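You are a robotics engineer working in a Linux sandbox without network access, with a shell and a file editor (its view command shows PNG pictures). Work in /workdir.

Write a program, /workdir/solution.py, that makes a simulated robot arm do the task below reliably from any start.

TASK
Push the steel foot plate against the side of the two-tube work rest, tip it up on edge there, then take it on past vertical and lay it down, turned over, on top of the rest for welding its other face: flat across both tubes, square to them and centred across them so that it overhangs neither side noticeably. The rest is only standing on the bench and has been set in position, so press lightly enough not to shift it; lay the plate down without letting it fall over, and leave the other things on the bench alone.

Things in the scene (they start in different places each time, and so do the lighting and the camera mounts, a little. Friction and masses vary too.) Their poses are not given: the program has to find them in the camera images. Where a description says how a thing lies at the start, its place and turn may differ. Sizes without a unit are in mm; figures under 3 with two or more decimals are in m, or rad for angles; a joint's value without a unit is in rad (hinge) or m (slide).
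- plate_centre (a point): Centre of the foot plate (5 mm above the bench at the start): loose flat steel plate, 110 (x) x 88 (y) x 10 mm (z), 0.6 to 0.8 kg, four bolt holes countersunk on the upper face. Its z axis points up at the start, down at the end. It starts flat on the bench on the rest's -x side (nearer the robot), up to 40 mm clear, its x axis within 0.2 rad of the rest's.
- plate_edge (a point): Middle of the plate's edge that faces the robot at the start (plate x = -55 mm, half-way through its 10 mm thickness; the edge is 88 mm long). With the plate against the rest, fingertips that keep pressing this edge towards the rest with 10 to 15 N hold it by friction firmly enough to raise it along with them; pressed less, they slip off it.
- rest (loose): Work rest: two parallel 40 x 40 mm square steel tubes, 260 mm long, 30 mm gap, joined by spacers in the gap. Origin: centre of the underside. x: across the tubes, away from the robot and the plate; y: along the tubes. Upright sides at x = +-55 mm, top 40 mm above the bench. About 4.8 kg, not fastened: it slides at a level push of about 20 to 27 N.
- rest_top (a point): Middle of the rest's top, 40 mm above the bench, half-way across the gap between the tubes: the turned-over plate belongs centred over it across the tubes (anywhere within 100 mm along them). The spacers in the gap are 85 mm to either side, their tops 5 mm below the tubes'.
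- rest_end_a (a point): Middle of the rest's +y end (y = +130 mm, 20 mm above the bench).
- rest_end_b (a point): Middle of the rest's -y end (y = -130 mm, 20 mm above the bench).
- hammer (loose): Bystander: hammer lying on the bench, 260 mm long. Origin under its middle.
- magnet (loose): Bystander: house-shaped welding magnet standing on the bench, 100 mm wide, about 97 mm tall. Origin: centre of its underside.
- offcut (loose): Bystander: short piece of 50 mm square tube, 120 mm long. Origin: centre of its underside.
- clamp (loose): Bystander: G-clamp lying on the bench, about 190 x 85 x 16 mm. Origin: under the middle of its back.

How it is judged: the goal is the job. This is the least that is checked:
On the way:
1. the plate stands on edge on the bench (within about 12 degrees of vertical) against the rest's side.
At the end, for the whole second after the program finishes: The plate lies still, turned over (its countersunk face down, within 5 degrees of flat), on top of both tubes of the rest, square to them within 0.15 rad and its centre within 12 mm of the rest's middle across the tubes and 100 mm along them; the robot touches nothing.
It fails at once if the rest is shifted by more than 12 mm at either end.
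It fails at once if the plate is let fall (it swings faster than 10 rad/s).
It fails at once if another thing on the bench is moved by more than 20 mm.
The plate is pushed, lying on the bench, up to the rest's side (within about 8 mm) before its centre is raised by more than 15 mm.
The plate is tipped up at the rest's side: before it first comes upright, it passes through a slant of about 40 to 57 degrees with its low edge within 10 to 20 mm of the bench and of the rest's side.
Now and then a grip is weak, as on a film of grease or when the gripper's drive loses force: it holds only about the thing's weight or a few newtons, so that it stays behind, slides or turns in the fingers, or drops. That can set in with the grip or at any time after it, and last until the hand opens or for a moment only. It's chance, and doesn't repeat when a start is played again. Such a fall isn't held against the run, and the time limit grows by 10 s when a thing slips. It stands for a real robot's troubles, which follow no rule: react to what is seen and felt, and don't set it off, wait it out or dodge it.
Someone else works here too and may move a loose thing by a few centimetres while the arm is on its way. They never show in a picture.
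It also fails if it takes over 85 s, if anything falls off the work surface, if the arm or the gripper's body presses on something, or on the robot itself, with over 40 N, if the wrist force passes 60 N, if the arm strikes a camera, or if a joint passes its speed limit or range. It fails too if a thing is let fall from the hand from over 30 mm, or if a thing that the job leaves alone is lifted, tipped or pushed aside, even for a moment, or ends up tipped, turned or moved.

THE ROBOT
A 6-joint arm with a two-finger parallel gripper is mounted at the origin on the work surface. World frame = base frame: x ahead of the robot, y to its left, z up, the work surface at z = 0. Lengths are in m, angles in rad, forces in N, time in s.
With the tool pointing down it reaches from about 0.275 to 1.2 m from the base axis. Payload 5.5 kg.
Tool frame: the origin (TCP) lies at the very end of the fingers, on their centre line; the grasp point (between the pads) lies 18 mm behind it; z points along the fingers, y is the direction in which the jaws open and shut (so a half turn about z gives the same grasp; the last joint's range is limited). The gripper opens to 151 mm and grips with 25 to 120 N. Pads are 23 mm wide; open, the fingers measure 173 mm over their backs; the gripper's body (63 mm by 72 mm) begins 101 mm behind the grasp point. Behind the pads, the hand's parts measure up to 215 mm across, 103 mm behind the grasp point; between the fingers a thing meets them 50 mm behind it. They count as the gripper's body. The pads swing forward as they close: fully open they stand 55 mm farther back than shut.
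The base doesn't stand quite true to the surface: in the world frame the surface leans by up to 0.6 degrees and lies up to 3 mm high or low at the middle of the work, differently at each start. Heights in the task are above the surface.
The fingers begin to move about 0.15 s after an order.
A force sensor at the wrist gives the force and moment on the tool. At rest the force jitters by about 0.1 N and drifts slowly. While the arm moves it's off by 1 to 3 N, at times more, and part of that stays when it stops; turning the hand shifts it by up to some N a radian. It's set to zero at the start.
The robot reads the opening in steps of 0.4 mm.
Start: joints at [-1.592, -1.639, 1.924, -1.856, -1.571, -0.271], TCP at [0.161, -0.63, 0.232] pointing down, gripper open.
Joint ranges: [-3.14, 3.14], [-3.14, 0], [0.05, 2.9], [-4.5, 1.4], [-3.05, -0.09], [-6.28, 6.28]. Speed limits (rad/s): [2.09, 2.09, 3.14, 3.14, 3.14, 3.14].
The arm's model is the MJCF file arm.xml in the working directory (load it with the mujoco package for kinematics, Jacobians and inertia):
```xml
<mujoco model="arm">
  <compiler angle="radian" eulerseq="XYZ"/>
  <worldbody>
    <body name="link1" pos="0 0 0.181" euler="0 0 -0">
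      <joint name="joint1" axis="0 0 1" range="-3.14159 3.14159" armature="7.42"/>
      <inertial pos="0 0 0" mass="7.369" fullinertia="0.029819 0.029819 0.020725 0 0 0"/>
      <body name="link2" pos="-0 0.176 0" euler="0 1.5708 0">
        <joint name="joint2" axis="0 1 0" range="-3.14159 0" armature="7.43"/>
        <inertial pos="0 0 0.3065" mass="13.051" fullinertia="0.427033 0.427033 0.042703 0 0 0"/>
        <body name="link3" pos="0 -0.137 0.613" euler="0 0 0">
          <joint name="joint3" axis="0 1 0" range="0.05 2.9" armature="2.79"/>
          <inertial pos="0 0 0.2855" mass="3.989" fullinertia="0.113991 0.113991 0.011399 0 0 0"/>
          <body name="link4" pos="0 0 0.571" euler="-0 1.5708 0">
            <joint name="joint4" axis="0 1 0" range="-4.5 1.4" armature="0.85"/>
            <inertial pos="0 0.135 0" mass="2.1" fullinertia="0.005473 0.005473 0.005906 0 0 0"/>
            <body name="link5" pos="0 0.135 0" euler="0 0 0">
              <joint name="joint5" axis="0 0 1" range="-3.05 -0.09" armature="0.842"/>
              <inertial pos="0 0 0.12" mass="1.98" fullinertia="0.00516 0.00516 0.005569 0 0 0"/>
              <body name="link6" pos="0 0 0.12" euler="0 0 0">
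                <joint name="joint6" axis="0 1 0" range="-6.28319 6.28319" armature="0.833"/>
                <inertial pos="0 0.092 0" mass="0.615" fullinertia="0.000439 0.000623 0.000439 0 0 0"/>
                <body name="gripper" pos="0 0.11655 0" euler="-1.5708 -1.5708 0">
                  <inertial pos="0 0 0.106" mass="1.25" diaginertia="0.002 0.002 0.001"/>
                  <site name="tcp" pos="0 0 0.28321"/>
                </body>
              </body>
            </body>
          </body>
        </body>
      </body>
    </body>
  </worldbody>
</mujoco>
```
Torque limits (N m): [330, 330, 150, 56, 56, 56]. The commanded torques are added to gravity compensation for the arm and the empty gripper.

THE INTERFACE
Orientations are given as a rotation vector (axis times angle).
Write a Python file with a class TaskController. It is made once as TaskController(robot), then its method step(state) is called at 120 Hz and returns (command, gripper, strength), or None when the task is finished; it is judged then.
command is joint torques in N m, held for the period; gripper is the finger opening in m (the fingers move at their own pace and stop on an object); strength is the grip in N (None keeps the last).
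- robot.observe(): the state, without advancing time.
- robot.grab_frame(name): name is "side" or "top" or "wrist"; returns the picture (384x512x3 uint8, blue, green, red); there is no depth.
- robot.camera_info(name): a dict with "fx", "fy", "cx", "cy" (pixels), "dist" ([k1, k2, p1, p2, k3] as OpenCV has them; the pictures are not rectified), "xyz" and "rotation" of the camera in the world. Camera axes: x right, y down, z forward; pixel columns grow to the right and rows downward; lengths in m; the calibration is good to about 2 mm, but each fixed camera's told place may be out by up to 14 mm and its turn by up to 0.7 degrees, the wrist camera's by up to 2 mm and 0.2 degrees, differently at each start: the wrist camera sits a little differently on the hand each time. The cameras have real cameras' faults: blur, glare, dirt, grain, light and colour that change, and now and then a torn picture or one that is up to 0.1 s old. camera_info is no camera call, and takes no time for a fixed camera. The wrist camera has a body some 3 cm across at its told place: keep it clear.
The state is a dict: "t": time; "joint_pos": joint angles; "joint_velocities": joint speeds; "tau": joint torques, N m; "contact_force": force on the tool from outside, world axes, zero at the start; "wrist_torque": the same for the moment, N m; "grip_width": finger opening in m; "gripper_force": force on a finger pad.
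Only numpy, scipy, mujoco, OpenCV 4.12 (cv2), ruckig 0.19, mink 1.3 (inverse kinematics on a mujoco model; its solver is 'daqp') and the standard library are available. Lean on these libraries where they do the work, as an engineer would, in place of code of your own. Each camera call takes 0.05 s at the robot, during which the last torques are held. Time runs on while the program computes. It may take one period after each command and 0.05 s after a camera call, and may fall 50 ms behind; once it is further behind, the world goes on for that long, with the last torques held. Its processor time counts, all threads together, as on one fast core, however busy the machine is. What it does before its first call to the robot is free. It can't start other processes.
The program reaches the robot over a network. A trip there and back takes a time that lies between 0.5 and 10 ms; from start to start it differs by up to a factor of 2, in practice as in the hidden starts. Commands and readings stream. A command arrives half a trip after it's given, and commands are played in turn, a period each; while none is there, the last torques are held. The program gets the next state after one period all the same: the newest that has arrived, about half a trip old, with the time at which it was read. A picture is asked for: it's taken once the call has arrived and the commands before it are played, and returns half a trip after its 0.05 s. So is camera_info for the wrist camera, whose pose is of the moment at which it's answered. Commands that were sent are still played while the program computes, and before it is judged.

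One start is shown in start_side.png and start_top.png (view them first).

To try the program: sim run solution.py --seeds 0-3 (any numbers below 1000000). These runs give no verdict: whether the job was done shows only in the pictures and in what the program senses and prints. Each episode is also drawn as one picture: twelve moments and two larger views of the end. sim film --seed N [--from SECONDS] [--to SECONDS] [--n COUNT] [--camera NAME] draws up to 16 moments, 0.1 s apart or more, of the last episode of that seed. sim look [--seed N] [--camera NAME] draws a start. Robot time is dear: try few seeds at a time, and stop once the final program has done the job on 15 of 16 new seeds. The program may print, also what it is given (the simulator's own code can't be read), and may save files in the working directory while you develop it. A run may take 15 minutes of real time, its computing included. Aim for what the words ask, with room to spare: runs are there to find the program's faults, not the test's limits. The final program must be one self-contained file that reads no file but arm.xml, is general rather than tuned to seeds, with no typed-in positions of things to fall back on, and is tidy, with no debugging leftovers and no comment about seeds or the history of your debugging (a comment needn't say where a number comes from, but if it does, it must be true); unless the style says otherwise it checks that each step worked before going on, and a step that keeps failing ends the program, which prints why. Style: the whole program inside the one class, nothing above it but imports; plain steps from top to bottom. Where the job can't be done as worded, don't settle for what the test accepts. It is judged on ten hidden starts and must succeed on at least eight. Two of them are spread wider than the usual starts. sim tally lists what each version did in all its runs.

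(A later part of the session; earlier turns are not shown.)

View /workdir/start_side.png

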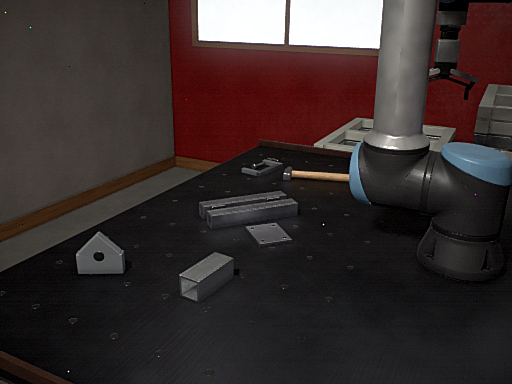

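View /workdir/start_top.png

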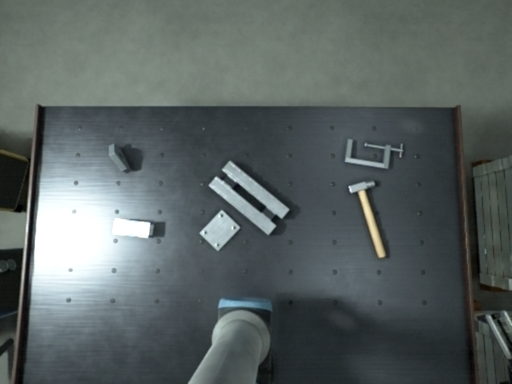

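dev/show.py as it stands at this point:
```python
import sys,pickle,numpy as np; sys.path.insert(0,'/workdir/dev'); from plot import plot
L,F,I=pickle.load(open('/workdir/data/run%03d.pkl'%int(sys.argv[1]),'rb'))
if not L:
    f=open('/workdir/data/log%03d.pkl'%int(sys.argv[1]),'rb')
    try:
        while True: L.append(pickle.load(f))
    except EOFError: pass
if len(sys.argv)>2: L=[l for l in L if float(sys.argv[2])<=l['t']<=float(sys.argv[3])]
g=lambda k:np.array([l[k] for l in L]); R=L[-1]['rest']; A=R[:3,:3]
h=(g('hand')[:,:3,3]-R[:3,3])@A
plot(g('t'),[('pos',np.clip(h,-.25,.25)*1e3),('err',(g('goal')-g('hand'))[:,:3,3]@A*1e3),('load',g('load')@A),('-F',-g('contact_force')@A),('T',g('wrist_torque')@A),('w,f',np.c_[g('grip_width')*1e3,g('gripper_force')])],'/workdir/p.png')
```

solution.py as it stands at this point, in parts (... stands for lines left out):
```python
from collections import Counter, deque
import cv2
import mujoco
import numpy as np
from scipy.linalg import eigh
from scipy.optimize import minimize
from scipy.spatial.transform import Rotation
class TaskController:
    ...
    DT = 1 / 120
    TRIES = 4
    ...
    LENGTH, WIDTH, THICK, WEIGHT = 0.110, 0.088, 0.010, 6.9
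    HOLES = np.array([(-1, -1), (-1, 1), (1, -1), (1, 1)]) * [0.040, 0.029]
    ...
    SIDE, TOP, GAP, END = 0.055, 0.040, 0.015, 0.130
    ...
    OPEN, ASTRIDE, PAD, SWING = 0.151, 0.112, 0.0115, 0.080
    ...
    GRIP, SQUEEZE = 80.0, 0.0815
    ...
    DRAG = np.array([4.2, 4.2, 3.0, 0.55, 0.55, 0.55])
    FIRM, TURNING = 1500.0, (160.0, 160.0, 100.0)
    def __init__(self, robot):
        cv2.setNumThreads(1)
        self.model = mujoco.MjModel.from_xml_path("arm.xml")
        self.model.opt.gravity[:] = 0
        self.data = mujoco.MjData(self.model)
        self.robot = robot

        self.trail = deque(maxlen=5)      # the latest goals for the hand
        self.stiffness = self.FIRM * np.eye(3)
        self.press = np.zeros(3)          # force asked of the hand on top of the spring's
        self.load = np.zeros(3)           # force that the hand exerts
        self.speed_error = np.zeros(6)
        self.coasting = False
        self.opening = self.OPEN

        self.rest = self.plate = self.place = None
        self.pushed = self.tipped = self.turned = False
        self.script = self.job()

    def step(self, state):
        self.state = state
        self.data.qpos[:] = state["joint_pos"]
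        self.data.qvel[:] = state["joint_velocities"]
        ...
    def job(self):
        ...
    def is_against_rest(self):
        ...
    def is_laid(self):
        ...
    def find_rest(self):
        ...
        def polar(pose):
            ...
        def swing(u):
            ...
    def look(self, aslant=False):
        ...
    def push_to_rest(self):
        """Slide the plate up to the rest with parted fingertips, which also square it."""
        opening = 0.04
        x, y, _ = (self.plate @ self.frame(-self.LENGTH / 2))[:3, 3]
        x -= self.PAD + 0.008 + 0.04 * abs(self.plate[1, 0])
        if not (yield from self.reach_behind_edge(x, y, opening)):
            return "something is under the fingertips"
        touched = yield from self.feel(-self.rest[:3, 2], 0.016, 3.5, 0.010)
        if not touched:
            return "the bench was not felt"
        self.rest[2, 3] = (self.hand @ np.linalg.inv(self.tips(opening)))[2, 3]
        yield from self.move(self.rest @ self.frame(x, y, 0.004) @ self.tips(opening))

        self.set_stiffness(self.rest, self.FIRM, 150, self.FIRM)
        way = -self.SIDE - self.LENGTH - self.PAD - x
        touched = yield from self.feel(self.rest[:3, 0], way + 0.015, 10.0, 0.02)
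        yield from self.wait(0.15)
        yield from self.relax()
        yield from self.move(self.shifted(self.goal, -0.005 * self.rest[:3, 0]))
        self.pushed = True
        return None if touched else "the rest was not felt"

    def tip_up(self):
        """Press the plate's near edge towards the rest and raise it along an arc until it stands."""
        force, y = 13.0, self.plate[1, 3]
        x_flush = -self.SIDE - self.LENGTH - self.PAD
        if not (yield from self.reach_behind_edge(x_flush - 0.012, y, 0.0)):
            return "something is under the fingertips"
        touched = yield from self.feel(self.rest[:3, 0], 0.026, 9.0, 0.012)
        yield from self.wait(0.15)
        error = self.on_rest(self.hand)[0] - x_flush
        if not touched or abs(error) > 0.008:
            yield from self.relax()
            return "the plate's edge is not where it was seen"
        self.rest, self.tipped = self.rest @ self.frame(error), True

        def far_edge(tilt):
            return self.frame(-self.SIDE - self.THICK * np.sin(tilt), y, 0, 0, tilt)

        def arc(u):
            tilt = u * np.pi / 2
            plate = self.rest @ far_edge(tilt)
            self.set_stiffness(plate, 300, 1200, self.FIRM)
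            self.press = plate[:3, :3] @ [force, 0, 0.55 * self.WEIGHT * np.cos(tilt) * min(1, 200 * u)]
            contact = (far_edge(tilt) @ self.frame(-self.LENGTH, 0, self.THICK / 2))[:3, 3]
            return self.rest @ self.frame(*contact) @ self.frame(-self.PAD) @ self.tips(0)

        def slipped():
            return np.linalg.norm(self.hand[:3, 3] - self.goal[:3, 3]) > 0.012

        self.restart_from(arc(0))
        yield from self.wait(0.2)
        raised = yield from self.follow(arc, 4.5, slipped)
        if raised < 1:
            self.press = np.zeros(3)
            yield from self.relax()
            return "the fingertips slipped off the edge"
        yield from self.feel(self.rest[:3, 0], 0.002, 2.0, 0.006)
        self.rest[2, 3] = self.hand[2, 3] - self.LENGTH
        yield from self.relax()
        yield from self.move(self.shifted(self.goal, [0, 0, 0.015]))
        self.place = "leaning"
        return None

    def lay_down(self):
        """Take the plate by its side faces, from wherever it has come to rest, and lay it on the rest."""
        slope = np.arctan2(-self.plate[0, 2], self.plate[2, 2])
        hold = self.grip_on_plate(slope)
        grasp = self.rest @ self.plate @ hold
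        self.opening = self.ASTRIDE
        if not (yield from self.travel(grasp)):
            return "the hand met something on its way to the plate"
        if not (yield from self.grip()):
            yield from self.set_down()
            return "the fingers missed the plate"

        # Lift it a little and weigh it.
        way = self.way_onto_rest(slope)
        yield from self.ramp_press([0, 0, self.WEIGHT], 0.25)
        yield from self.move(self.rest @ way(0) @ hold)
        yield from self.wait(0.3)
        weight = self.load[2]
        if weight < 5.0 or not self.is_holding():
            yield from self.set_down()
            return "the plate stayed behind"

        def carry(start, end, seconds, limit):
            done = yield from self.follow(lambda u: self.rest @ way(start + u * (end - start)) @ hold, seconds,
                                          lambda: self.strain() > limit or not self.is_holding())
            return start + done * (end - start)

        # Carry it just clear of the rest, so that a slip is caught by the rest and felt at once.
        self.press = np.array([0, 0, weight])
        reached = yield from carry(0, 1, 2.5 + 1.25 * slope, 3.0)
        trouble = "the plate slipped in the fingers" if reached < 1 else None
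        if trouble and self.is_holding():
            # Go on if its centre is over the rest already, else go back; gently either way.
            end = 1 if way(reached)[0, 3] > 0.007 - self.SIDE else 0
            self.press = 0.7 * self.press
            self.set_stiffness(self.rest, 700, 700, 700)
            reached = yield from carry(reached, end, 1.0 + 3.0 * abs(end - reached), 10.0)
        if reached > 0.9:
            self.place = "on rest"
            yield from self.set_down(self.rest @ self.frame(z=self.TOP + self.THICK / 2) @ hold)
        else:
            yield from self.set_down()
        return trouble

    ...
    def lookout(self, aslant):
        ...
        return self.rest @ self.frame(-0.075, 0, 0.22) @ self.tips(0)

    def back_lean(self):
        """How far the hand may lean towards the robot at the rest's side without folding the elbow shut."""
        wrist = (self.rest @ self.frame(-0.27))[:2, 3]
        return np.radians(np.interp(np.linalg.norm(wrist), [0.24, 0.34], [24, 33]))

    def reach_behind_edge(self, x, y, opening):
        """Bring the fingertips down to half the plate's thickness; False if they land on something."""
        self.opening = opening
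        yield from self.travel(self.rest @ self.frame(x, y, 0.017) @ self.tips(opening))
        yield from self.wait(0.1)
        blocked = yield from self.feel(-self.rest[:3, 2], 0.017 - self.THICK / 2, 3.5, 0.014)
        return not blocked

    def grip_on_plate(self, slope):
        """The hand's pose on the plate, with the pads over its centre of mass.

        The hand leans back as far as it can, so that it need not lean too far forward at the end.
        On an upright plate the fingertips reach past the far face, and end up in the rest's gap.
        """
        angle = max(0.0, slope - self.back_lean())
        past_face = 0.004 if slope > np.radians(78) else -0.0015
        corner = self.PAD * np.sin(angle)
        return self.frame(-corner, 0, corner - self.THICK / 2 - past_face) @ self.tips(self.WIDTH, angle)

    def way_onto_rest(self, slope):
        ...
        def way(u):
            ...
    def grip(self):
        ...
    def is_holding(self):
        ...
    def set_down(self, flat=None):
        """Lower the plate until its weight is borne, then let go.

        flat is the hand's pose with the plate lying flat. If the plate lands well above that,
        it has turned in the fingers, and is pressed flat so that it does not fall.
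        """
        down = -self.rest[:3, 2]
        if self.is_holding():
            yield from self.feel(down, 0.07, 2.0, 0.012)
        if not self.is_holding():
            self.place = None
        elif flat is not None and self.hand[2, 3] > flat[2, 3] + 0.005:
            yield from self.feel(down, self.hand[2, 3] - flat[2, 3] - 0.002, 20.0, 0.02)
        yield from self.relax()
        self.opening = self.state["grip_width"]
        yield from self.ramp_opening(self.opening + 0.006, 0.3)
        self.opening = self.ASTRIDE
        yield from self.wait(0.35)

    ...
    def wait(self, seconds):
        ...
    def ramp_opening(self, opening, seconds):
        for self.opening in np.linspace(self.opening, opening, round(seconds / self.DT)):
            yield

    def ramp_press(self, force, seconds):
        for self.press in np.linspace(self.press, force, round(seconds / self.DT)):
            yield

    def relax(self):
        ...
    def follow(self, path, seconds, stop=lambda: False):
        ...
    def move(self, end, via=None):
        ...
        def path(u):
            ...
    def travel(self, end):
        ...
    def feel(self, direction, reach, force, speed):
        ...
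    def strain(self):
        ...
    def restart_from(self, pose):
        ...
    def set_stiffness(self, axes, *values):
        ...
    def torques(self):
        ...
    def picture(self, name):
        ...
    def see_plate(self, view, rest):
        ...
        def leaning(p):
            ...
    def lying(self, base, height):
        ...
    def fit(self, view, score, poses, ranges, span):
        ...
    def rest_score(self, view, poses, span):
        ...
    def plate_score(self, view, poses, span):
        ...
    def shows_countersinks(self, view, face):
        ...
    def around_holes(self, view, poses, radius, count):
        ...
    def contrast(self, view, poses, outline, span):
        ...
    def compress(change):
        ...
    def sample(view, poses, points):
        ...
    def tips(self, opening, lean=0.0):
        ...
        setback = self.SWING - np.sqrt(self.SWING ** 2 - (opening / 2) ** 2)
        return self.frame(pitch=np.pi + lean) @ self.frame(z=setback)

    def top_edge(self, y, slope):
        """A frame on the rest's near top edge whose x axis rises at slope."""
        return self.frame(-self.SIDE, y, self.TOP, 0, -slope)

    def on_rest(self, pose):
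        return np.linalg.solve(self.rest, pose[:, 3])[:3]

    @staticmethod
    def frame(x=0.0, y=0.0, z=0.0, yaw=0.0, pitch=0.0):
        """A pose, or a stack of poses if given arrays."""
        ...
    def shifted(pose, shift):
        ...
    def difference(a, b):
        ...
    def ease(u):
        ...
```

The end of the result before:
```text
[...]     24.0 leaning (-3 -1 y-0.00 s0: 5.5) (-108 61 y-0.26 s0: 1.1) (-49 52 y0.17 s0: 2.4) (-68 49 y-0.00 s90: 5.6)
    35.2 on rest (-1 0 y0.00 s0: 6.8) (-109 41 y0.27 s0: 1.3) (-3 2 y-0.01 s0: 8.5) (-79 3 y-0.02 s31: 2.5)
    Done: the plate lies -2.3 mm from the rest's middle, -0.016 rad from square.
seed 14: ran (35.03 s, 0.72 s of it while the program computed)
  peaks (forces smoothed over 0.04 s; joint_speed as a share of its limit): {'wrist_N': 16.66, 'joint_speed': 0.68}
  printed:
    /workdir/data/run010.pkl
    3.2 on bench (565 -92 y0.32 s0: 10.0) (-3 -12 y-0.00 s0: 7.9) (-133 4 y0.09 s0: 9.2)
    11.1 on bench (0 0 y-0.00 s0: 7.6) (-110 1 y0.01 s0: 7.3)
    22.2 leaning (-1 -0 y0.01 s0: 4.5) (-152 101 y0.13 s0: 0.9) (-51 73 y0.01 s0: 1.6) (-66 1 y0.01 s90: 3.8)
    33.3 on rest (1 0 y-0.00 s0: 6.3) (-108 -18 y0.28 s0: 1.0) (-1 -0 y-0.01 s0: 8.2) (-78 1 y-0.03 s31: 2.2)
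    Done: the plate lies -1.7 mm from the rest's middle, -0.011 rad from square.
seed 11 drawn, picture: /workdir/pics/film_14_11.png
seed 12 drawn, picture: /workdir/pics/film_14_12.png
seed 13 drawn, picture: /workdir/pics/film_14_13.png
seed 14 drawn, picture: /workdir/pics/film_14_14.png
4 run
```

```bash
cd /workdir; python dev/show.py 8 34 54
```

View /workdir/p.png

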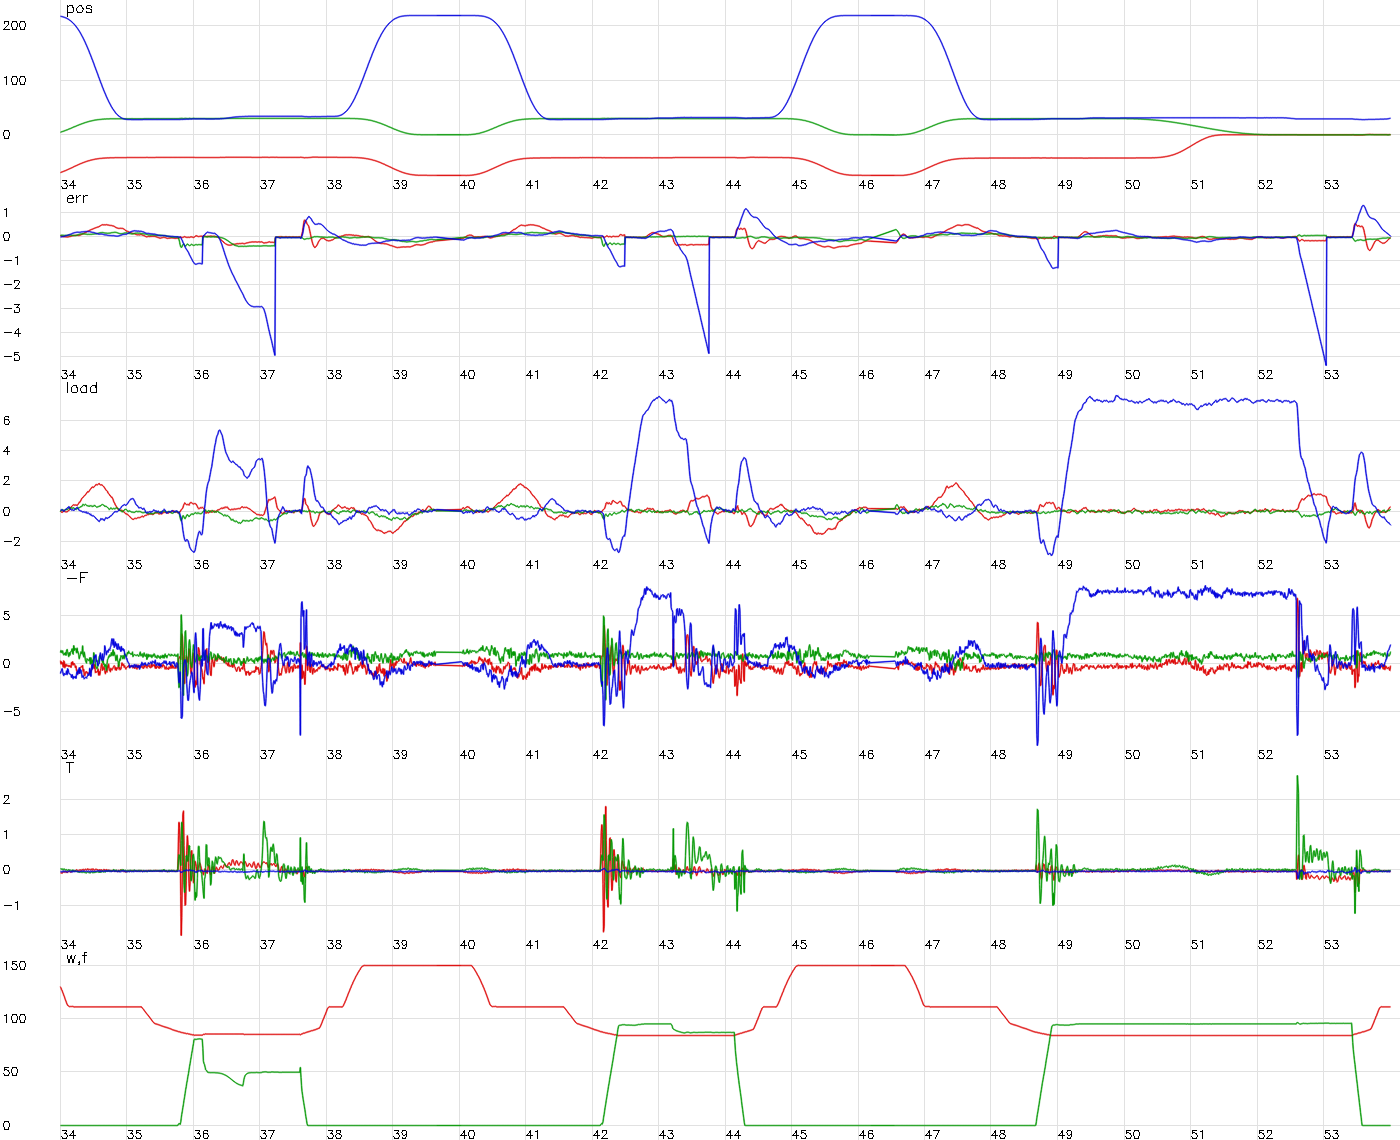

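```bash
cd /workdir; python - <<'E'
s=open('solution.py').read()
def rep(a,b):
    global s
    assert s.count(a)==1,a; s=s.replace(a,b)
rep("TRIES = 4","TRIES = 6")
rep("""        if not (yield from self.reach_behind_edge(x, y, opening)):
            return "something is under the fingertips"
        touched = yield from self.feel(-self.rest[:3, 2], 0.016, 3.5, 0.010)
        if not touched:
            return "the bench was not felt"
        self.rest[2, 3] = (self.hand @ np.linalg.inv(self.tips(opening)))[2, 3]
        yield from self.move(self.rest @ self.frame(x, y, 0.004) @ self.tips(opening))

""","""
        # Find the bench's height by touch, just behind the plate.
        touched = yield from self.lower_fingertips(x, y, opening, -0.016)
        height = self.on_rest(self.hand @ np.linalg.inv(self.tips(opening)))[2]
        if not touched or height > 0.007:
            return "the bench was not felt behind the plate"
        self.rest[2, 3] += height
        yield from self.move(self.rest @ self.frame(x, y, 0.004) @ self.tips(opening))

        # Push, yielding sideways as the plate turns square.
""")
rep("""        if not (yield from self.reach_behind_edge(x_flush - 0.012, y, 0.0)):
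            return "something is under the fingertips"
""","""        if (yield from self.lower_fingertips(x_flush - 0.012, y, 0.0, self.THICK / 2)):
            return "something is under the fingertips"

        # Pressing the plate home also tells exactly where the rest's side is.
""")
a=s.index("    def reach_behind_edge"); b=s.index("    def grip_on_plate")
s=s[:a]+'''    def lower_fingertips(self, x, y, opening, height):
        """Bring the fingertips down to a height above the bench; True if they touch something first."""
        self.opening, above = opening, 0.018
        yield from self.travel(self.rest @ self.frame(x, y, above) @ self.tips(opening))
        yield from self.wait(0.15)
        return (yield from self.feel(self.DOWN, above - height - 0.0003, 3.5, 0.011))

'''+s[b:]
rep("above - height - 0.0003","above - height")
rep("        down = -self.rest[:3, 2]\n","")
s=s.replace("self.feel(down,","self.feel(self.DOWN,")
rep("    TRIES = 6\n","    TRIES = 6\n    DOWN = np.array([0.0, 0.0, -1.0])\n")
rep("""        for self.opening in np.linspace(self.opening, opening, round(seconds / self.DT)):
""","""        for value in np.linspace(self.opening, opening, round(seconds / self.DT)):
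            self.opening = value
""")
rep("""        for self.press in np.linspace(self.press, force, round(seconds / self.DT)):
""","""        for value in np.linspace(self.press, force, round(seconds / self.DT)):
            self.press = value
""")
rep("""        self.rest = self.plate = self.place = None
        self.pushed = self.tipped = self.turned = False
""","""        self.rest = self.plate = None
        self.place = None                 # "on bench", "leaning" (or upright), "on rest"; None if lost
        self.pushed = False               # the plate has been pushed and squared
        self.tipped = False               # tipping has begun, so the plate may be off the bench
        self.turned = False               # the countersunk face is no longer up
""")
rep("""        def far_edge(tilt):""","""        # The far edge slides in the corner between bench and rest. The fingertips are stiff
        # along the arc, bear about half the weight, and press along the plate with a set force.
        def far_edge(tilt):""")
rep("""            return "the fingertips slipped off the edge"
""","""            return "the fingertips slipped off the edge"

        # Stand it flush against the rest; its top gives the bench's height here.
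""")
rep("""        grasp = self.rest @ self.plate @ hold
        self.opening = self.ASTRIDE
        if not (yield from self.travel(grasp)):""","""        self.opening = self.ASTRIDE
        if not (yield from self.travel(self.rest @ self.plate @ hold)):""")
s=s.replace("self.on_rest(","self.in_rest_frame(").replace("def on_rest(","def in_rest_frame(")
open('solution.py','w').write(s)
E
cat solution.py; awk 'length>120' solution.py; python - <<'E'
import pickle,numpy as np
for n in range(8,13):
    f=open('/workdir/data/log%03d.pkl'%n,'rb');L=[]
    try:
        while True: L.append(pickle.load(f))
    except EOFError: pass
    q=np.array([l['joint_pos'] for l in L]); z=[round(l['rest'][2,3]*1e3,1) for l in L if l['rest'] is not None]
    print(n,q.min(0).round(2),q.max(0).round(2),list(dict.fromkeys(map(float,z))),np.median([l['cpu'] for l in L]))
E
```

View /workdir/pics/film_14_13.png

```text
from collections import Counter, deque

import cv2
import mujoco
import numpy as np
from scipy.linalg import eigh
from scipy.optimize import minimize
from scipy.spatial.transform import Rotation


class TaskController:
    """Turns the foot plate over onto the work rest.

    The fingertips push the plate against the rest and tip it up on edge. The hand then
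    takes it by its side faces, rolls it over the rest's top edge and lays it down.
    The arm runs under Cartesian impedance control, so every contact is springy.

    Poses are 4x4 matrices in metres. self.rest is in the world; self.plate is relative
    to the rest, with its z axis out of whichever face is uppermost or towards the robot.
    """

    DT = 1 / 120
    TRIES = 6
    DOWN = np.array([0.0, 0.0, -1.0])

    # Plate: size, middling weight, bolt holes' offsets from the centre.
    LENGTH, WIDTH, THICK, WEIGHT = 0.110, 0.088, 0.010, 6.9
    HOLES = np.array([(-1, -1), (-1, 1), (1, -1), (1, 1)]) * [0.040, 0.029]
    # Rest: half width, height, half gap, half length.
    SIDE, TOP, GAP, END = 0.055, 0.040, 0.015, 0.130
    # Hand: widest opening, opening astride the plate, half pad width, radius of the pads' swing.
    OPEN, ASTRIDE, PAD, SWING = 0.151, 0.112, 0.0115, 0.080
    # Grip: force, and the opening ordered. That is little under the plate's width, so that
    # the fingers do not dart forward if the plate drops out.
    GRIP, SQUEEZE = 80.0, 0.0815
    # Arm: viscous joint friction, usual stiffness in N/m, turning stiffness in N m/rad.
    DRAG = np.array([4.2, 4.2, 3.0, 0.55, 0.55, 0.55])
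    FIRM, TURNING = 1500.0, (160.0, 160.0, 100.0)

    def __init__(self, robot):
        cv2.setNumThreads(1)
        self.model = mujoco.MjModel.from_xml_path("arm.xml")
        self.model.opt.gravity[:] = 0
        self.data = mujoco.MjData(self.model)
        self.robot = robot

        self.trail = deque(maxlen=5)      # the latest goals for the hand
        self.stiffness = self.FIRM * np.eye(3)
        self.press = np.zeros(3)          # force asked of the hand on top of the spring's
        self.load = np.zeros(3)           # force that the hand exerts
        self.speed_error = np.zeros(6)
        self.coasting = False
        self.opening = self.OPEN

        self.rest = self.plate = None
        self.place = None                 # "on bench", "leaning" (or upright), "on rest"; None if lost
        self.pushed = False               # the plate has been pushed and squared
        self.tipped = False               # tipping has begun, so the plate may be off the bench
        self.turned = False               # the countersunk face is no longer up
        self.script = self.job()

    def step(self, state):
        self.state = state
        self.data.qpos[:] = state["joint_pos"]
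        self.data.qvel[:] = state["joint_velocities"]
        mujoco.mj_forward(self.model, self.data)
        self.hand = np.eye(4)
        self.hand[:3, :3] = self.data.site_xmat[0].reshape(3, 3)
        self.hand[:3, 3] = self.data.site_xpos[0]
        if not self.trail:
            self.restart_from(self.hand)
        try:
            next(self.script)
        except StopIteration:
            return None
        except RuntimeError as reason:
            print(f"Stopped: {reason}.")
            return None
        self.trail.append(self.goal)
        return self.torques(), self.opening, self.GRIP

    # ------------------------------------------------------------------ the job

    def job(self):
        """Each step is followed by a look, which decides whether to go on or to repeat it."""
        yield from self.find_rest()
        yield from self.look()
        tries = Counter()
        while not self.is_laid():
            if self.turned:
                action = self.lay_down
            elif self.pushed and self.is_against_rest():
                action = self.tip_up
            else:
                action = self.push_to_rest
            tries[action] += 1
            if tries[action] > self.TRIES:
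                raise RuntimeError(f"{action.__name__} did not work in {self.TRIES} tries")
            trouble = yield from action()
            if trouble:
                print(f"{self.state['t']:.1f} s, {action.__name__}: {trouble}.")
            yield from self.look(aslant=self.place == "leaning")
        print(f"Done: the plate lies {1000 * self.plate[0, 3]:+.1f} mm from the rest's middle, "
              f"{self.plate[1, 0]:+.3f} rad from square.")

    def is_against_rest(self):
        gap = -self.SIDE - self.LENGTH / 2 - self.plate[0, 3]
        return gap < 0.007 and abs(self.plate[1, 0]) < 0.07

    def is_laid(self):
        x, y = np.abs(self.plate[:2, 3])
        return self.place == "on rest" and x < 0.005 and y < 0.08 and abs(self.plate[1, 0]) < 0.06

    def find_rest(self):
        """Find the rest roughly in the top picture, and swing the arm round to it."""
        for _ in range(self.TRIES):
            view = yield from self.picture("top")
            self.rest, score = self.fit(view, self.rest_score, self.lying(np.eye(4), self.TOP),
                                        [(0.3, 0.9, 0.008), (-0.4, 0.4, 0.008), (-1.4, 1.4, 0.08)], 0.008)
            if score > 4:
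                break
        else:
            raise RuntimeError("the rest is not to be seen in the top picture")
        self.rest[2, 3] = 0

        def polar(pose):
            heading = np.arctan2(pose[1, 0], pose[0, 0]) % (2 * np.pi)
            return np.array([np.hypot(*pose[:2, 3]), np.arctan2(pose[1, 3], pose[0, 3]), pose[2, 3], heading])

        def swing(u):
            radius, bearing, height, heading = start + u * (end - start)
            return self.frame(radius * np.cos(bearing), radius * np.sin(bearing), height, heading + np.pi, np.pi)

        start, end = polar(self.goal), polar(self.lookout(False))
        yield from self.follow(swing, max(2.0, 0.85 * (abs(end[3] - start[3]) + abs(end[1] - start[1]))))

    def look(self, aslant=False):
        """Find the rest and the plate with the wrist camera; a plate on edge shows best from aslant."""
        self.opening = self.OPEN
        for aside in (0.0, 0.0, 0.04, -0.04, 0.07, -0.07):
            yield from self.travel(self.shifted(self.lookout(aslant), aside * self.rest[:3, 1]))
            view = yield from self.picture("wrist")
            seen, clarity = self.fit(view, self.rest_score, self.lying(self.rest, self.TOP),
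                                     [(-0.08, 0.08, 0.005), (-0.08, 0.08, 0.005), (-0.36, 0.36, 0.04)], 0.005)
            if clarity < 2.5:
                aslant = False
                continue
            seen = seen @ self.frame(z=-self.TOP)
            shift = np.linalg.norm(self.difference(seen, self.rest) * [1, 1, 0, 0, 0, self.END])
            if shift > 0.010 or not self.tipped:
                self.rest = seen
            if shift > 0.04:
                continue
            place, face, score = self.see_plate(view, seen)
            if score > 0.48 * clarity and aslant == (place == "leaning"):
                self.place = place
                self.plate = np.linalg.solve(seen, face) @ self.frame(z=-self.THICK / 2)
                self.turned = place != "on bench" or (self.turned and not self.shows_countersinks(view, face))
                return
            aslant = self.tipped and not aslant
        raise RuntimeError("the rest and the plate are not to be seen in the wrist picture")

    def push_to_rest(self):
        """Slide the plate up to the rest with parted fingertips, which also square it."""
        opening = 0.04
        x, y, _ = (self.plate @ self.frame(-self.LENGTH / 2))[:3, 3]
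        x -= self.PAD + 0.008 + 0.04 * abs(self.plate[1, 0])

        # Find the bench's height by touch, just behind the plate.
        touched = yield from self.lower_fingertips(x, y, opening, -0.016)
        height = self.in_rest_frame(self.hand @ np.linalg.inv(self.tips(opening)))[2]
        if not touched or height > 0.007:
            return "the bench was not felt behind the plate"
        self.rest[2, 3] += height
        yield from self.move(self.rest @ self.frame(x, y, 0.004) @ self.tips(opening))

        # Push, yielding sideways as the plate turns square.
        self.set_stiffness(self.rest, self.FIRM, 150, self.FIRM)
        way = -self.SIDE - self.LENGTH - self.PAD - x
        touched = yield from self.feel(self.rest[:3, 0], way + 0.015, 10.0, 0.02)
        yield from self.wait(0.15)
        yield from self.relax()
        yield from self.move(self.shifted(self.goal, -0.005 * self.rest[:3, 0]))
        self.pushed = True
        return None if touched else "the rest was not felt"

    def tip_up(self):
        """Press the plate's near edge towards the rest and raise it along an arc until it stands."""
        force, y = 13.0, self.plate[1, 3]
        x_flush = -self.SIDE - self.LENGTH - self.PAD
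        if (yield from self.lower_fingertips(x_flush - 0.012, y, 0.0, self.THICK / 2)):
            return "something is under the fingertips"

        # Pressing the plate home also tells exactly where the rest's side is.
        touched = yield from self.feel(self.rest[:3, 0], 0.026, 9.0, 0.012)
        yield from self.wait(0.15)
        error = self.in_rest_frame(self.hand)[0] - x_flush
        if not touched or abs(error) > 0.008:
            yield from self.relax()
            return "the plate's edge is not where it was seen"
        self.rest, self.tipped = self.rest @ self.frame(error), True

        # The far edge slides in the corner between bench and rest. The fingertips are stiff
        # along the arc, bear about half the weight, and press along the plate with a set force.
        def far_edge(tilt):
            return self.frame(-self.SIDE - self.THICK * np.sin(tilt), y, 0, 0, tilt)

        def arc(u):
            tilt = u * np.pi / 2
            plate = self.rest @ far_edge(tilt)
            self.set_stiffness(plate, 300, 1200, self.FIRM)
            self.press = plate[:3, :3] @ [force, 0, 0.55 * self.WEIGHT * np.cos(tilt) * min(1, 200 * u)]
            contact = (far_edge(tilt) @ self.frame(-self.LENGTH, 0, self.THICK / 2))[:3, 3]
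            return self.rest @ self.frame(*contact) @ self.frame(-self.PAD) @ self.tips(0)

        def slipped():
            return np.linalg.norm(self.hand[:3, 3] - self.goal[:3, 3]) > 0.012

        self.restart_from(arc(0))
        yield from self.wait(0.2)
        raised = yield from self.follow(arc, 4.5, slipped)
        if raised < 1:
            self.press = np.zeros(3)
            yield from self.relax()
            return "the fingertips slipped off the edge"

        # Stand it flush against the rest; its top gives the bench's height here.
        yield from self.feel(self.rest[:3, 0], 0.002, 2.0, 0.006)
        self.rest[2, 3] = self.hand[2, 3] - self.LENGTH
        yield from self.relax()
        yield from self.move(self.shifted(self.goal, [0, 0, 0.015]))
        self.place = "leaning"
        return None

    def lay_down(self):
        """Take the plate by its side faces, from wherever it has come to rest, and lay it on the rest."""
        slope = np.arctan2(-self.plate[0, 2], self.plate[2, 2])
        hold = self.grip_on_plate(slope)
        self.opening = self.ASTRIDE
        if not (yield from self.travel(self.rest @ self.plate @ hold)):
            return "the hand met something on its way to the plate"
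        if not (yield from self.grip()):
            yield from self.set_down()
            return "the fingers missed the plate"

        # Lift it a little and weigh it.
        way = self.way_onto_rest(slope)
        yield from self.ramp_press([0, 0, self.WEIGHT], 0.25)
        yield from self.move(self.rest @ way(0) @ hold)
        yield from self.wait(0.3)
        weight = self.load[2]
        if weight < 5.0 or not self.is_holding():
            yield from self.set_down()
            return "the plate stayed behind"

        def carry(start, end, seconds, limit):
            done = yield from self.follow(lambda u: self.rest @ way(start + u * (end - start)) @ hold, seconds,
                                          lambda: self.strain() > limit or not self.is_holding())
            return start + done * (end - start)

        # Carry it just clear of the rest, so that a slip is caught by the rest and felt at once.
        self.press = np.array([0, 0, weight])
        reached = yield from carry(0, 1, 2.5 + 1.25 * slope, 3.0)
        trouble = "the plate slipped in the fingers" if reached < 1 else None
        if trouble and self.is_holding():
            # Go on if its centre is over the rest already, else go back; gently either way.
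            end = 1 if way(reached)[0, 3] > 0.007 - self.SIDE else 0
            self.press = 0.7 * self.press
            self.set_stiffness(self.rest, 700, 700, 700)
            reached = yield from carry(reached, end, 1.0 + 3.0 * abs(end - reached), 10.0)
        if reached > 0.9:
            self.place = "on rest"
            yield from self.set_down(self.rest @ self.frame(z=self.TOP + self.THICK / 2) @ hold)
        else:
            yield from self.set_down()
        return trouble

    # ------------------------------------------------------- parts of the steps

    def lookout(self, aslant):
        if aslant:
            return self.rest @ self.frame(-self.SIDE, self.plate[1, 3], 0.12) @ self.tips(0, -self.back_lean())
        return self.rest @ self.frame(-0.075, 0, 0.22) @ self.tips(0)

    def back_lean(self):
        """How far the hand may lean towards the robot at the rest's side without folding the elbow shut."""
        wrist = (self.rest @ self.frame(-0.27))[:2, 3]
        return np.radians(np.interp(np.linalg.norm(wrist), [0.24, 0.34], [24, 33]))

    def lower_fingertips(self, x, y, opening, height):
        """Bring the fingertips down to a height above the bench; True if they touch something first."""
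        self.opening, above = opening, 0.018
        yield from self.travel(self.rest @ self.frame(x, y, above) @ self.tips(opening))
        yield from self.wait(0.15)
        return (yield from self.feel(self.DOWN, above - height, 3.5, 0.011))

    def grip_on_plate(self, slope):
        """The hand's pose on the plate, with the pads over its centre of mass.

        The hand leans back as far as it can, so that it need not lean too far forward at the end.
        On an upright plate the fingertips reach past the far face, and end up in the rest's gap.
        """
        angle = max(0.0, slope - self.back_lean())
        past_face = 0.004 if slope > np.radians(78) else -0.0015
        corner = self.PAD * np.sin(angle)
        return self.frame(-corner, 0, corner - self.THICK / 2 - past_face) @ self.tips(self.WIDTH, angle)

    def way_onto_rest(self, slope):
        """The plate's path, rolling over the rest's top edge, from just above where it is to just above the middle."""
        y, yaw = self.plate[1, 3], np.arcsin(self.plate[1, 0])
        past_edge = np.linalg.solve(self.top_edge(y, slope), self.plate)[0, 3] + 0.004 * np.sin(slope)
        higher = 0.012 if self.place == "on bench" else 0.0

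        def way(u):
            left = 1 - self.ease(min(1, u / 0.8))
            along = self.SIDE + left * (past_edge - self.SIDE)
            above = self.THICK / 2 + 0.003 + higher * left
            return self.top_edge(y * (1 - u), slope * (1 - u)) @ self.frame(along, 0, above, yaw * left)

        return way

    def grip(self):
        """Close slowly, since the pads swing forward as they do."""
        self.set_stiffness(self.rest, 1200, 400, 1200)
        yield from self.ramp_opening(self.WIDTH + 0.008, 0.2)
        yield from self.ramp_opening(self.SQUEEZE, 0.7)
        yield from self.wait(0.2)
        self.restart_from(self.hand)
        self.set_stiffness(self.rest, 1200, 1200, 1200)
        return self.is_holding()

    def is_holding(self):
        width, force = self.state["grip_width"], self.state["gripper_force"]
        return width < self.WIDTH + 0.006 and (width > self.SQUEEZE + 0.001 or force > 20)

    def set_down(self, flat=None):
        """Lower the plate until its weight is borne, then let go.

        flat is the hand's pose with the plate lying flat. If the plate lands well above that,
        it has turned in the fingers, and is pressed flat so that it does not fall.
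        """
        if self.is_holding():
            yield from self.feel(self.DOWN, 0.07, 2.0, 0.012)
        if not self.is_holding():
            self.place = None
        elif flat is not None and self.hand[2, 3] > flat[2, 3] + 0.005:
            yield from self.feel(self.DOWN, self.hand[2, 3] - flat[2, 3] - 0.002, 20.0, 0.02)
        yield from self.relax()
        self.opening = self.state["grip_width"]
        yield from self.ramp_opening(self.opening + 0.006, 0.3)
        self.opening = self.ASTRIDE
        yield from self.wait(0.35)

    # ------------------------------------------------------------------- motion

    def wait(self, seconds):
        for _ in range(round(seconds / self.DT)):
            yield

    def ramp_opening(self, opening, seconds):
        for value in np.linspace(self.opening, opening, round(seconds / self.DT)):
            self.opening = value
            yield

    def ramp_press(self, force, seconds):
        for value in np.linspace(self.press, force, round(seconds / self.DT)):
            self.press = value
            yield

    def relax(self):
        """Stay where the hand is and let its force fade."""
        self.press = self.press + self.stiffness @ (self.goal - self.hand)[:3, 3]
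        self.restart_from(self.shifted(self.goal, (self.hand - self.goal)[:3, 3]))
        self.stiffness = self.FIRM * np.eye(3)
        yield from self.ramp_press(np.zeros(3), 0.2)

    def follow(self, path, seconds, stop=lambda: False):
        """Run along path(u) from u = 0 to 1, braking early if stop(); returns the u reached."""
        clock, rate, u = 0.0, 1.0, 0.0
        while clock < seconds and rate > 0:
            if rate < 1 or stop():
                rate -= self.DT / 0.2
            clock += max(rate, 0) * self.DT
            u = self.ease(min(1.0, clock / seconds))
            self.goal = path(u)
            yield
        return u

    def move(self, end, via=None):
        """Go to a pose, straight or in a curve drawn towards via; False if something is in the way."""
        start = self.goal
        change = self.difference(end, start)
        bend = np.zeros(3) if via is None else 2 * (via - start[:3, 3]) - change[:3]

        def path(u):
            pose = self.shifted(start, u * change[:3] + u * (1 - u) * bend)
            pose[:3, :3] = Rotation.from_rotvec(u * change[3:]).as_matrix() @ start[:3, :3]
            return pose

        way = np.linalg.norm(change[:3]) + 0.25 * np.linalg.norm(change[3:])
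        done = yield from self.follow(path, 0.2 + 2.3 * np.sqrt(way), lambda: self.strain() > 15)
        return done == 1

    def travel(self, end):
        """Go to a pose, leaving or reaching the lower end of the way vertically."""
        low, high = sorted([self.goal[:3, 3], end[:3, 3]], key=lambda point: point[2])
        return (yield from self.move(end, np.r_[low[:2], high[2]]))

    def feel(self, direction, reach, force, speed):
        """Creep along direction until the hand presses with force; False if it gets reach far first."""
        start, now = self.hand[:3, 3], 0.0
        while (self.hand[:3, 3] - start) @ direction < reach:
            now = min(speed, now + 0.15 * self.DT)
            self.goal = self.shifted(self.goal, direction * now * self.DT)
            yield
            if self.load @ direction > force:
                return True
        return False

    def strain(self):
        """How far the hand's force is from what is expected."""
        return np.linalg.norm(self.load - self.press)

    def restart_from(self, pose):
        self.goal = pose
        self.trail.extend([pose] * self.trail.maxlen)

    def set_stiffness(self, axes, *values):
        self.stiffness = axes[:3, :3] @ np.diag(values) @ axes[:3, :3].T

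    def torques(self):
        """Spring and damper to the goal; the acceleration is fed forward early, for the network's delay."""
        if self.coasting:
            return np.zeros(6)
        jac, jac_rate, mobility = np.zeros((3, 6, 6))
        gripper = self.model.body("gripper").id
        mujoco.mj_jacSite(self.model, self.data, jac[:3], jac[3:], 0)
        mujoco.mj_jacDot(self.model, self.data, jac_rate[:3], jac_rate[3:], self.data.site_xpos[0], gripper)
        mujoco.mj_solveM(self.model, self.data, mobility, jac)
        inertia = np.linalg.inv(jac @ mobility.T)

        spring = np.diag([0, 0, 0, *self.TURNING])
        spring[:3, :3] = self.stiffness
        squares, modes = eigh(spring, inertia)
        damper = inertia @ modes @ np.diag(np.minimum(1.7 * np.sqrt(squares), 23)) @ modes.T @ inertia

        goals, speeds = self.trail, self.data.qvel
        twist = self.difference(goals[2], goals[0]) / (2 * self.DT)
        accel = (self.difference(goals[4], goals[3]) - self.difference(goals[3], goals[2])) / self.DT ** 2
        self.speed_error += 0.6 * (twist - jac @ speeds - self.speed_error)
        wrench = spring @ self.difference(goals[1], self.hand) + damper @ self.speed_error
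        wrench[:3] += self.press
        self.load += 0.2 * (wrench[:3] - self.load)
        wrench += inertia @ (np.clip(accel, -5, 5) - jac_rate @ speeds)
        return jac.T @ wrench + self.data.qfrc_bias + self.DRAG * speeds

    # ------------------------------------------------------------------- vision

    def picture(self, name):
        """The median of three grey frames, undistorted, and the camera's projection matrix."""
        yield from self.wait(0.2)
        self.coasting = True
        yield
        info = self.robot.camera_info(name)
        frames = [cv2.cvtColor(self.robot.grab_frame(name), cv2.COLOR_BGR2GRAY) for _ in range(3)]
        self.coasting = False
        lens = np.array([[info["fx"], 0, info["cx"]], [0, info["fy"], info["cy"]], [0, 0, 1]])
        grey = cv2.undistort(np.median(frames, axis=0).astype(np.float32), lens, np.asarray(info["dist"]))
        axes = Rotation.from_rotvec(info["rotation"]).as_matrix()
        return cv2.GaussianBlur(grey, (0, 0), 0.8), lens @ np.c_[axes.T, -axes.T @ info["xyz"]]

    def see_plate(self, view, rest):
        """Try each way in which the plate can lie; returns the best one, its upper face's pose and the score."""
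        def leaning(p):
            slope = np.clip(p[:, 0], np.radians(25), np.pi / 2)
            yaw = p[:, 2]
            from_bench = (self.LENGTH * np.cos(yaw) + self.WIDTH * np.abs(np.sin(yaw))) / 2
            face = self.frame(from_bench - self.TOP / np.sin(slope), 0, self.THICK, yaw)
            return rest @ self.top_edge(p[:, 1], slope) @ face

        along, turn = (-0.13, 0.13, 0.004), (-0.6, 0.6, 0.06)
        ways = {"on bench": (self.lying(rest, self.THICK), [(-0.23, -0.106, 0.004), along, turn])}
        if self.tipped:
            ways["on rest"] = self.lying(rest, self.TOP + self.THICK), [(-0.054, 0.054, 0.004), along, turn]
            ways["leaning"] = leaning, [(0.44, 1.58, 0.03), along, (-0.42, 0.42, 0.06)]
        fits = [(place, *self.fit(view, self.plate_score, *way, 0.004)) for place, way in ways.items()]
        return max(fits, key=lambda fit: fit[2])

    def lying(self, base, height):
        return lambda p: base @ self.frame(p[:, 0], p[:, 1], height, p[:, 2])

    def fit(self, view, score, poses, ranges, span):
        """Search a grid of parameters for the best-scoring pose, then refine it."""
        axes = [np.arange(low, high + step / 2, step) for low, high, step in ranges]
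        grid = np.stack(np.meshgrid(*axes), axis=-1).reshape(-1, len(axes))
        parts = np.array_split(grid, len(grid) // 2000 + 1)
        start = grid[np.argmax(np.concatenate([score(view, poses(part), span) for part in parts]))]
        simplex = np.vstack([start, start + np.diag([step / 2 for _, _, step in ranges])])
        best = minimize(lambda p: -score(view, poses(p[None]), span / 2)[0], start, method="Nelder-Mead",
                        options={"initial_simplex": simplex, "xatol": 2e-4, "fatol": 0.01})
        return poses(best.x[None])[0], -best.fun

    def rest_score(self, view, poses, span):
        """How much brighter the tubes' tops are than what lies just outside them."""
        sides = [(x, y, out, 0) for x, out in [(-self.SIDE, -1), (-self.GAP, 1), (self.GAP, -1), (self.SIDE, 1)]
                 for y in np.linspace(-0.12, 0.12, 9)]
        ends = [(x, out * self.END, 0, out) for out in (-1, 1) for x in (-0.045, -0.035, -0.025, 0.025, 0.035, 0.045)]
        return self.contrast(view, poses, sides + ends, span).mean(axis=1)

    def plate_score(self, view, poses, span):
        """High only if the outline stands out, brighter or darker, and the holes are dark too."""
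        steps = np.linspace(-0.43, 0.43, 8)
        ends = [(out * self.LENGTH / 2, t * self.WIDTH, out, 0) for out in (-1, 1) for t in steps]
        sides = [(t * self.LENGTH, out * self.WIDTH / 2, 0, out) for out in (-1, 1) for t in steps]
        edges = np.abs(self.contrast(view, poses, ends + sides, span).reshape(-1, 16, 2).mean(axis=2))
        darkness = self.around_holes(view, poses, 0.009, 8).min(axis=2) - self.sample(view, poses, self.HOLES)
        return np.sqrt(edges.mean(axis=1) * np.median(np.maximum(self.compress(darkness), 0), axis=1))

    def shows_countersinks(self, view, face):
        """A countersink catches the light on part of its cone; the rim of a plain hole does not."""
        cone, flat = (self.around_holes(view, face[None], radius, 12)[0] for radius in (0.007, 0.012))
        return np.median(cone.max(axis=1) - np.median(flat, axis=1)) > 5

    def around_holes(self, view, poses, radius, count):
        angles = np.arange(count) * 2 * np.pi / count
        points = self.HOLES[:, None] + radius * np.c_[np.cos(angles), np.sin(angles)]
        return self.sample(view, poses, points.reshape(-1, 2)).reshape(-1, 4, count)

    def contrast(self, view, poses, outline, span):
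        """Brightness inside less brightness outside, at points (x, y, outward x, outward y) of an outline."""
        points, outward = np.hsplit(np.array(outline), 2)
        inside, outside = (self.sample(view, poses, points + sign * span * outward) for sign in (-1, 1))
        return self.compress(inside - outside)

    @staticmethod
    def compress(change):
        """About the signed square root, so that one glaring edge cannot outvote the others."""
        return change / np.sqrt(np.sqrt(change * change + 36))

    @staticmethod
    def sample(view, poses, points):
        """Brightness at points of each pose's xy plane."""
        grey, projection = view
        maps = (projection @ poses)[:, :, [0, 1, 3]].astype(np.float32)
        points = np.c_[points, np.ones(len(points))].T.astype(np.float32)
        u, v, w = (maps[:, row] @ points for row in range(3))
        return cv2.remap(grey, u / w, v / w, cv2.INTER_LINEAR, borderMode=cv2.BORDER_REPLICATE)

    # ----------------------------------------------------------------- geometry

    def tips(self, opening, lean=0.0):
        """The tool's pose that puts the fingertips at the origin, camera on the -x side, leaning towards +x."""
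        setback = self.SWING - np.sqrt(self.SWING ** 2 - (opening / 2) ** 2)
        return self.frame(pitch=np.pi + lean) @ self.frame(z=setback)

    def top_edge(self, y, slope):
        """A frame on the rest's near top edge whose x axis rises at slope."""
        return self.frame(-self.SIDE, y, self.TOP, 0, -slope)

    def in_rest_frame(self, pose):
        return np.linalg.solve(self.rest, pose[:, 3])[:3]

    @staticmethod
    def frame(x=0.0, y=0.0, z=0.0, yaw=0.0, pitch=0.0):
        """A pose, or a stack of poses if given arrays."""
        cy, sy, cp, sp = np.cos(yaw), np.sin(yaw), np.cos(pitch), np.sin(pitch)
        entries = np.broadcast_arrays(cy * cp, -sy, cy * sp, x, sy * cp, cy, sy * sp, y, -sp, 0, cp, z, 0, 0, 0, 1)
        return np.stack(entries, axis=-1).reshape(entries[0].shape + (4, 4))

    @staticmethod
    def shifted(pose, shift):
        pose = pose.copy()
        pose[:3, 3] += shift
        return pose

    @staticmethod
    def difference(a, b):
        return np.r_[a[:3, 3] - b[:3, 3], Rotation.from_matrix(a[:3, :3] @ b[:3, :3].T).as_rotvec()]

    @staticmethod
    def ease(u):
        return u ** 3 * (10 - 15 * u + 6 * u * u)
8 [-1.59 -2.    1.58 -3.13 -1.76 -0.27] [-0.15 -0.97  2.73 -1.19 -1.46  3.04] [0.0, 3.5, 2.3] 0.0
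9 [-1.59 -1.88  1.37 -3.17 -1.64 -0.27] [ 0.08 -0.85  2.59 -1.09 -1.57  3.22] [0.0, 1.5, 0.4] 0.0
10 [-1.59 -2.09  1.67 -2.5  -2.01 -0.27] [-0.21 -1.01  2.71 -1.3  -1.01  2.84] [0.0, -0.5, -0.1] 0.0
11 [-1.59 -2.05  1.54 -3.16 -1.64 -0.27] [-0.36 -0.94  2.74 -1.17 -1.52  3.1 ] [0.0, -3.6, -3.0] 0.0
12 [-1.59 -1.9   1.33 -3.12 -1.7  -0.27] [-0.19 -0.83  2.64 -1.08 -1.33  3.06] [0.0, 0.5, 1.4] 0.0
```

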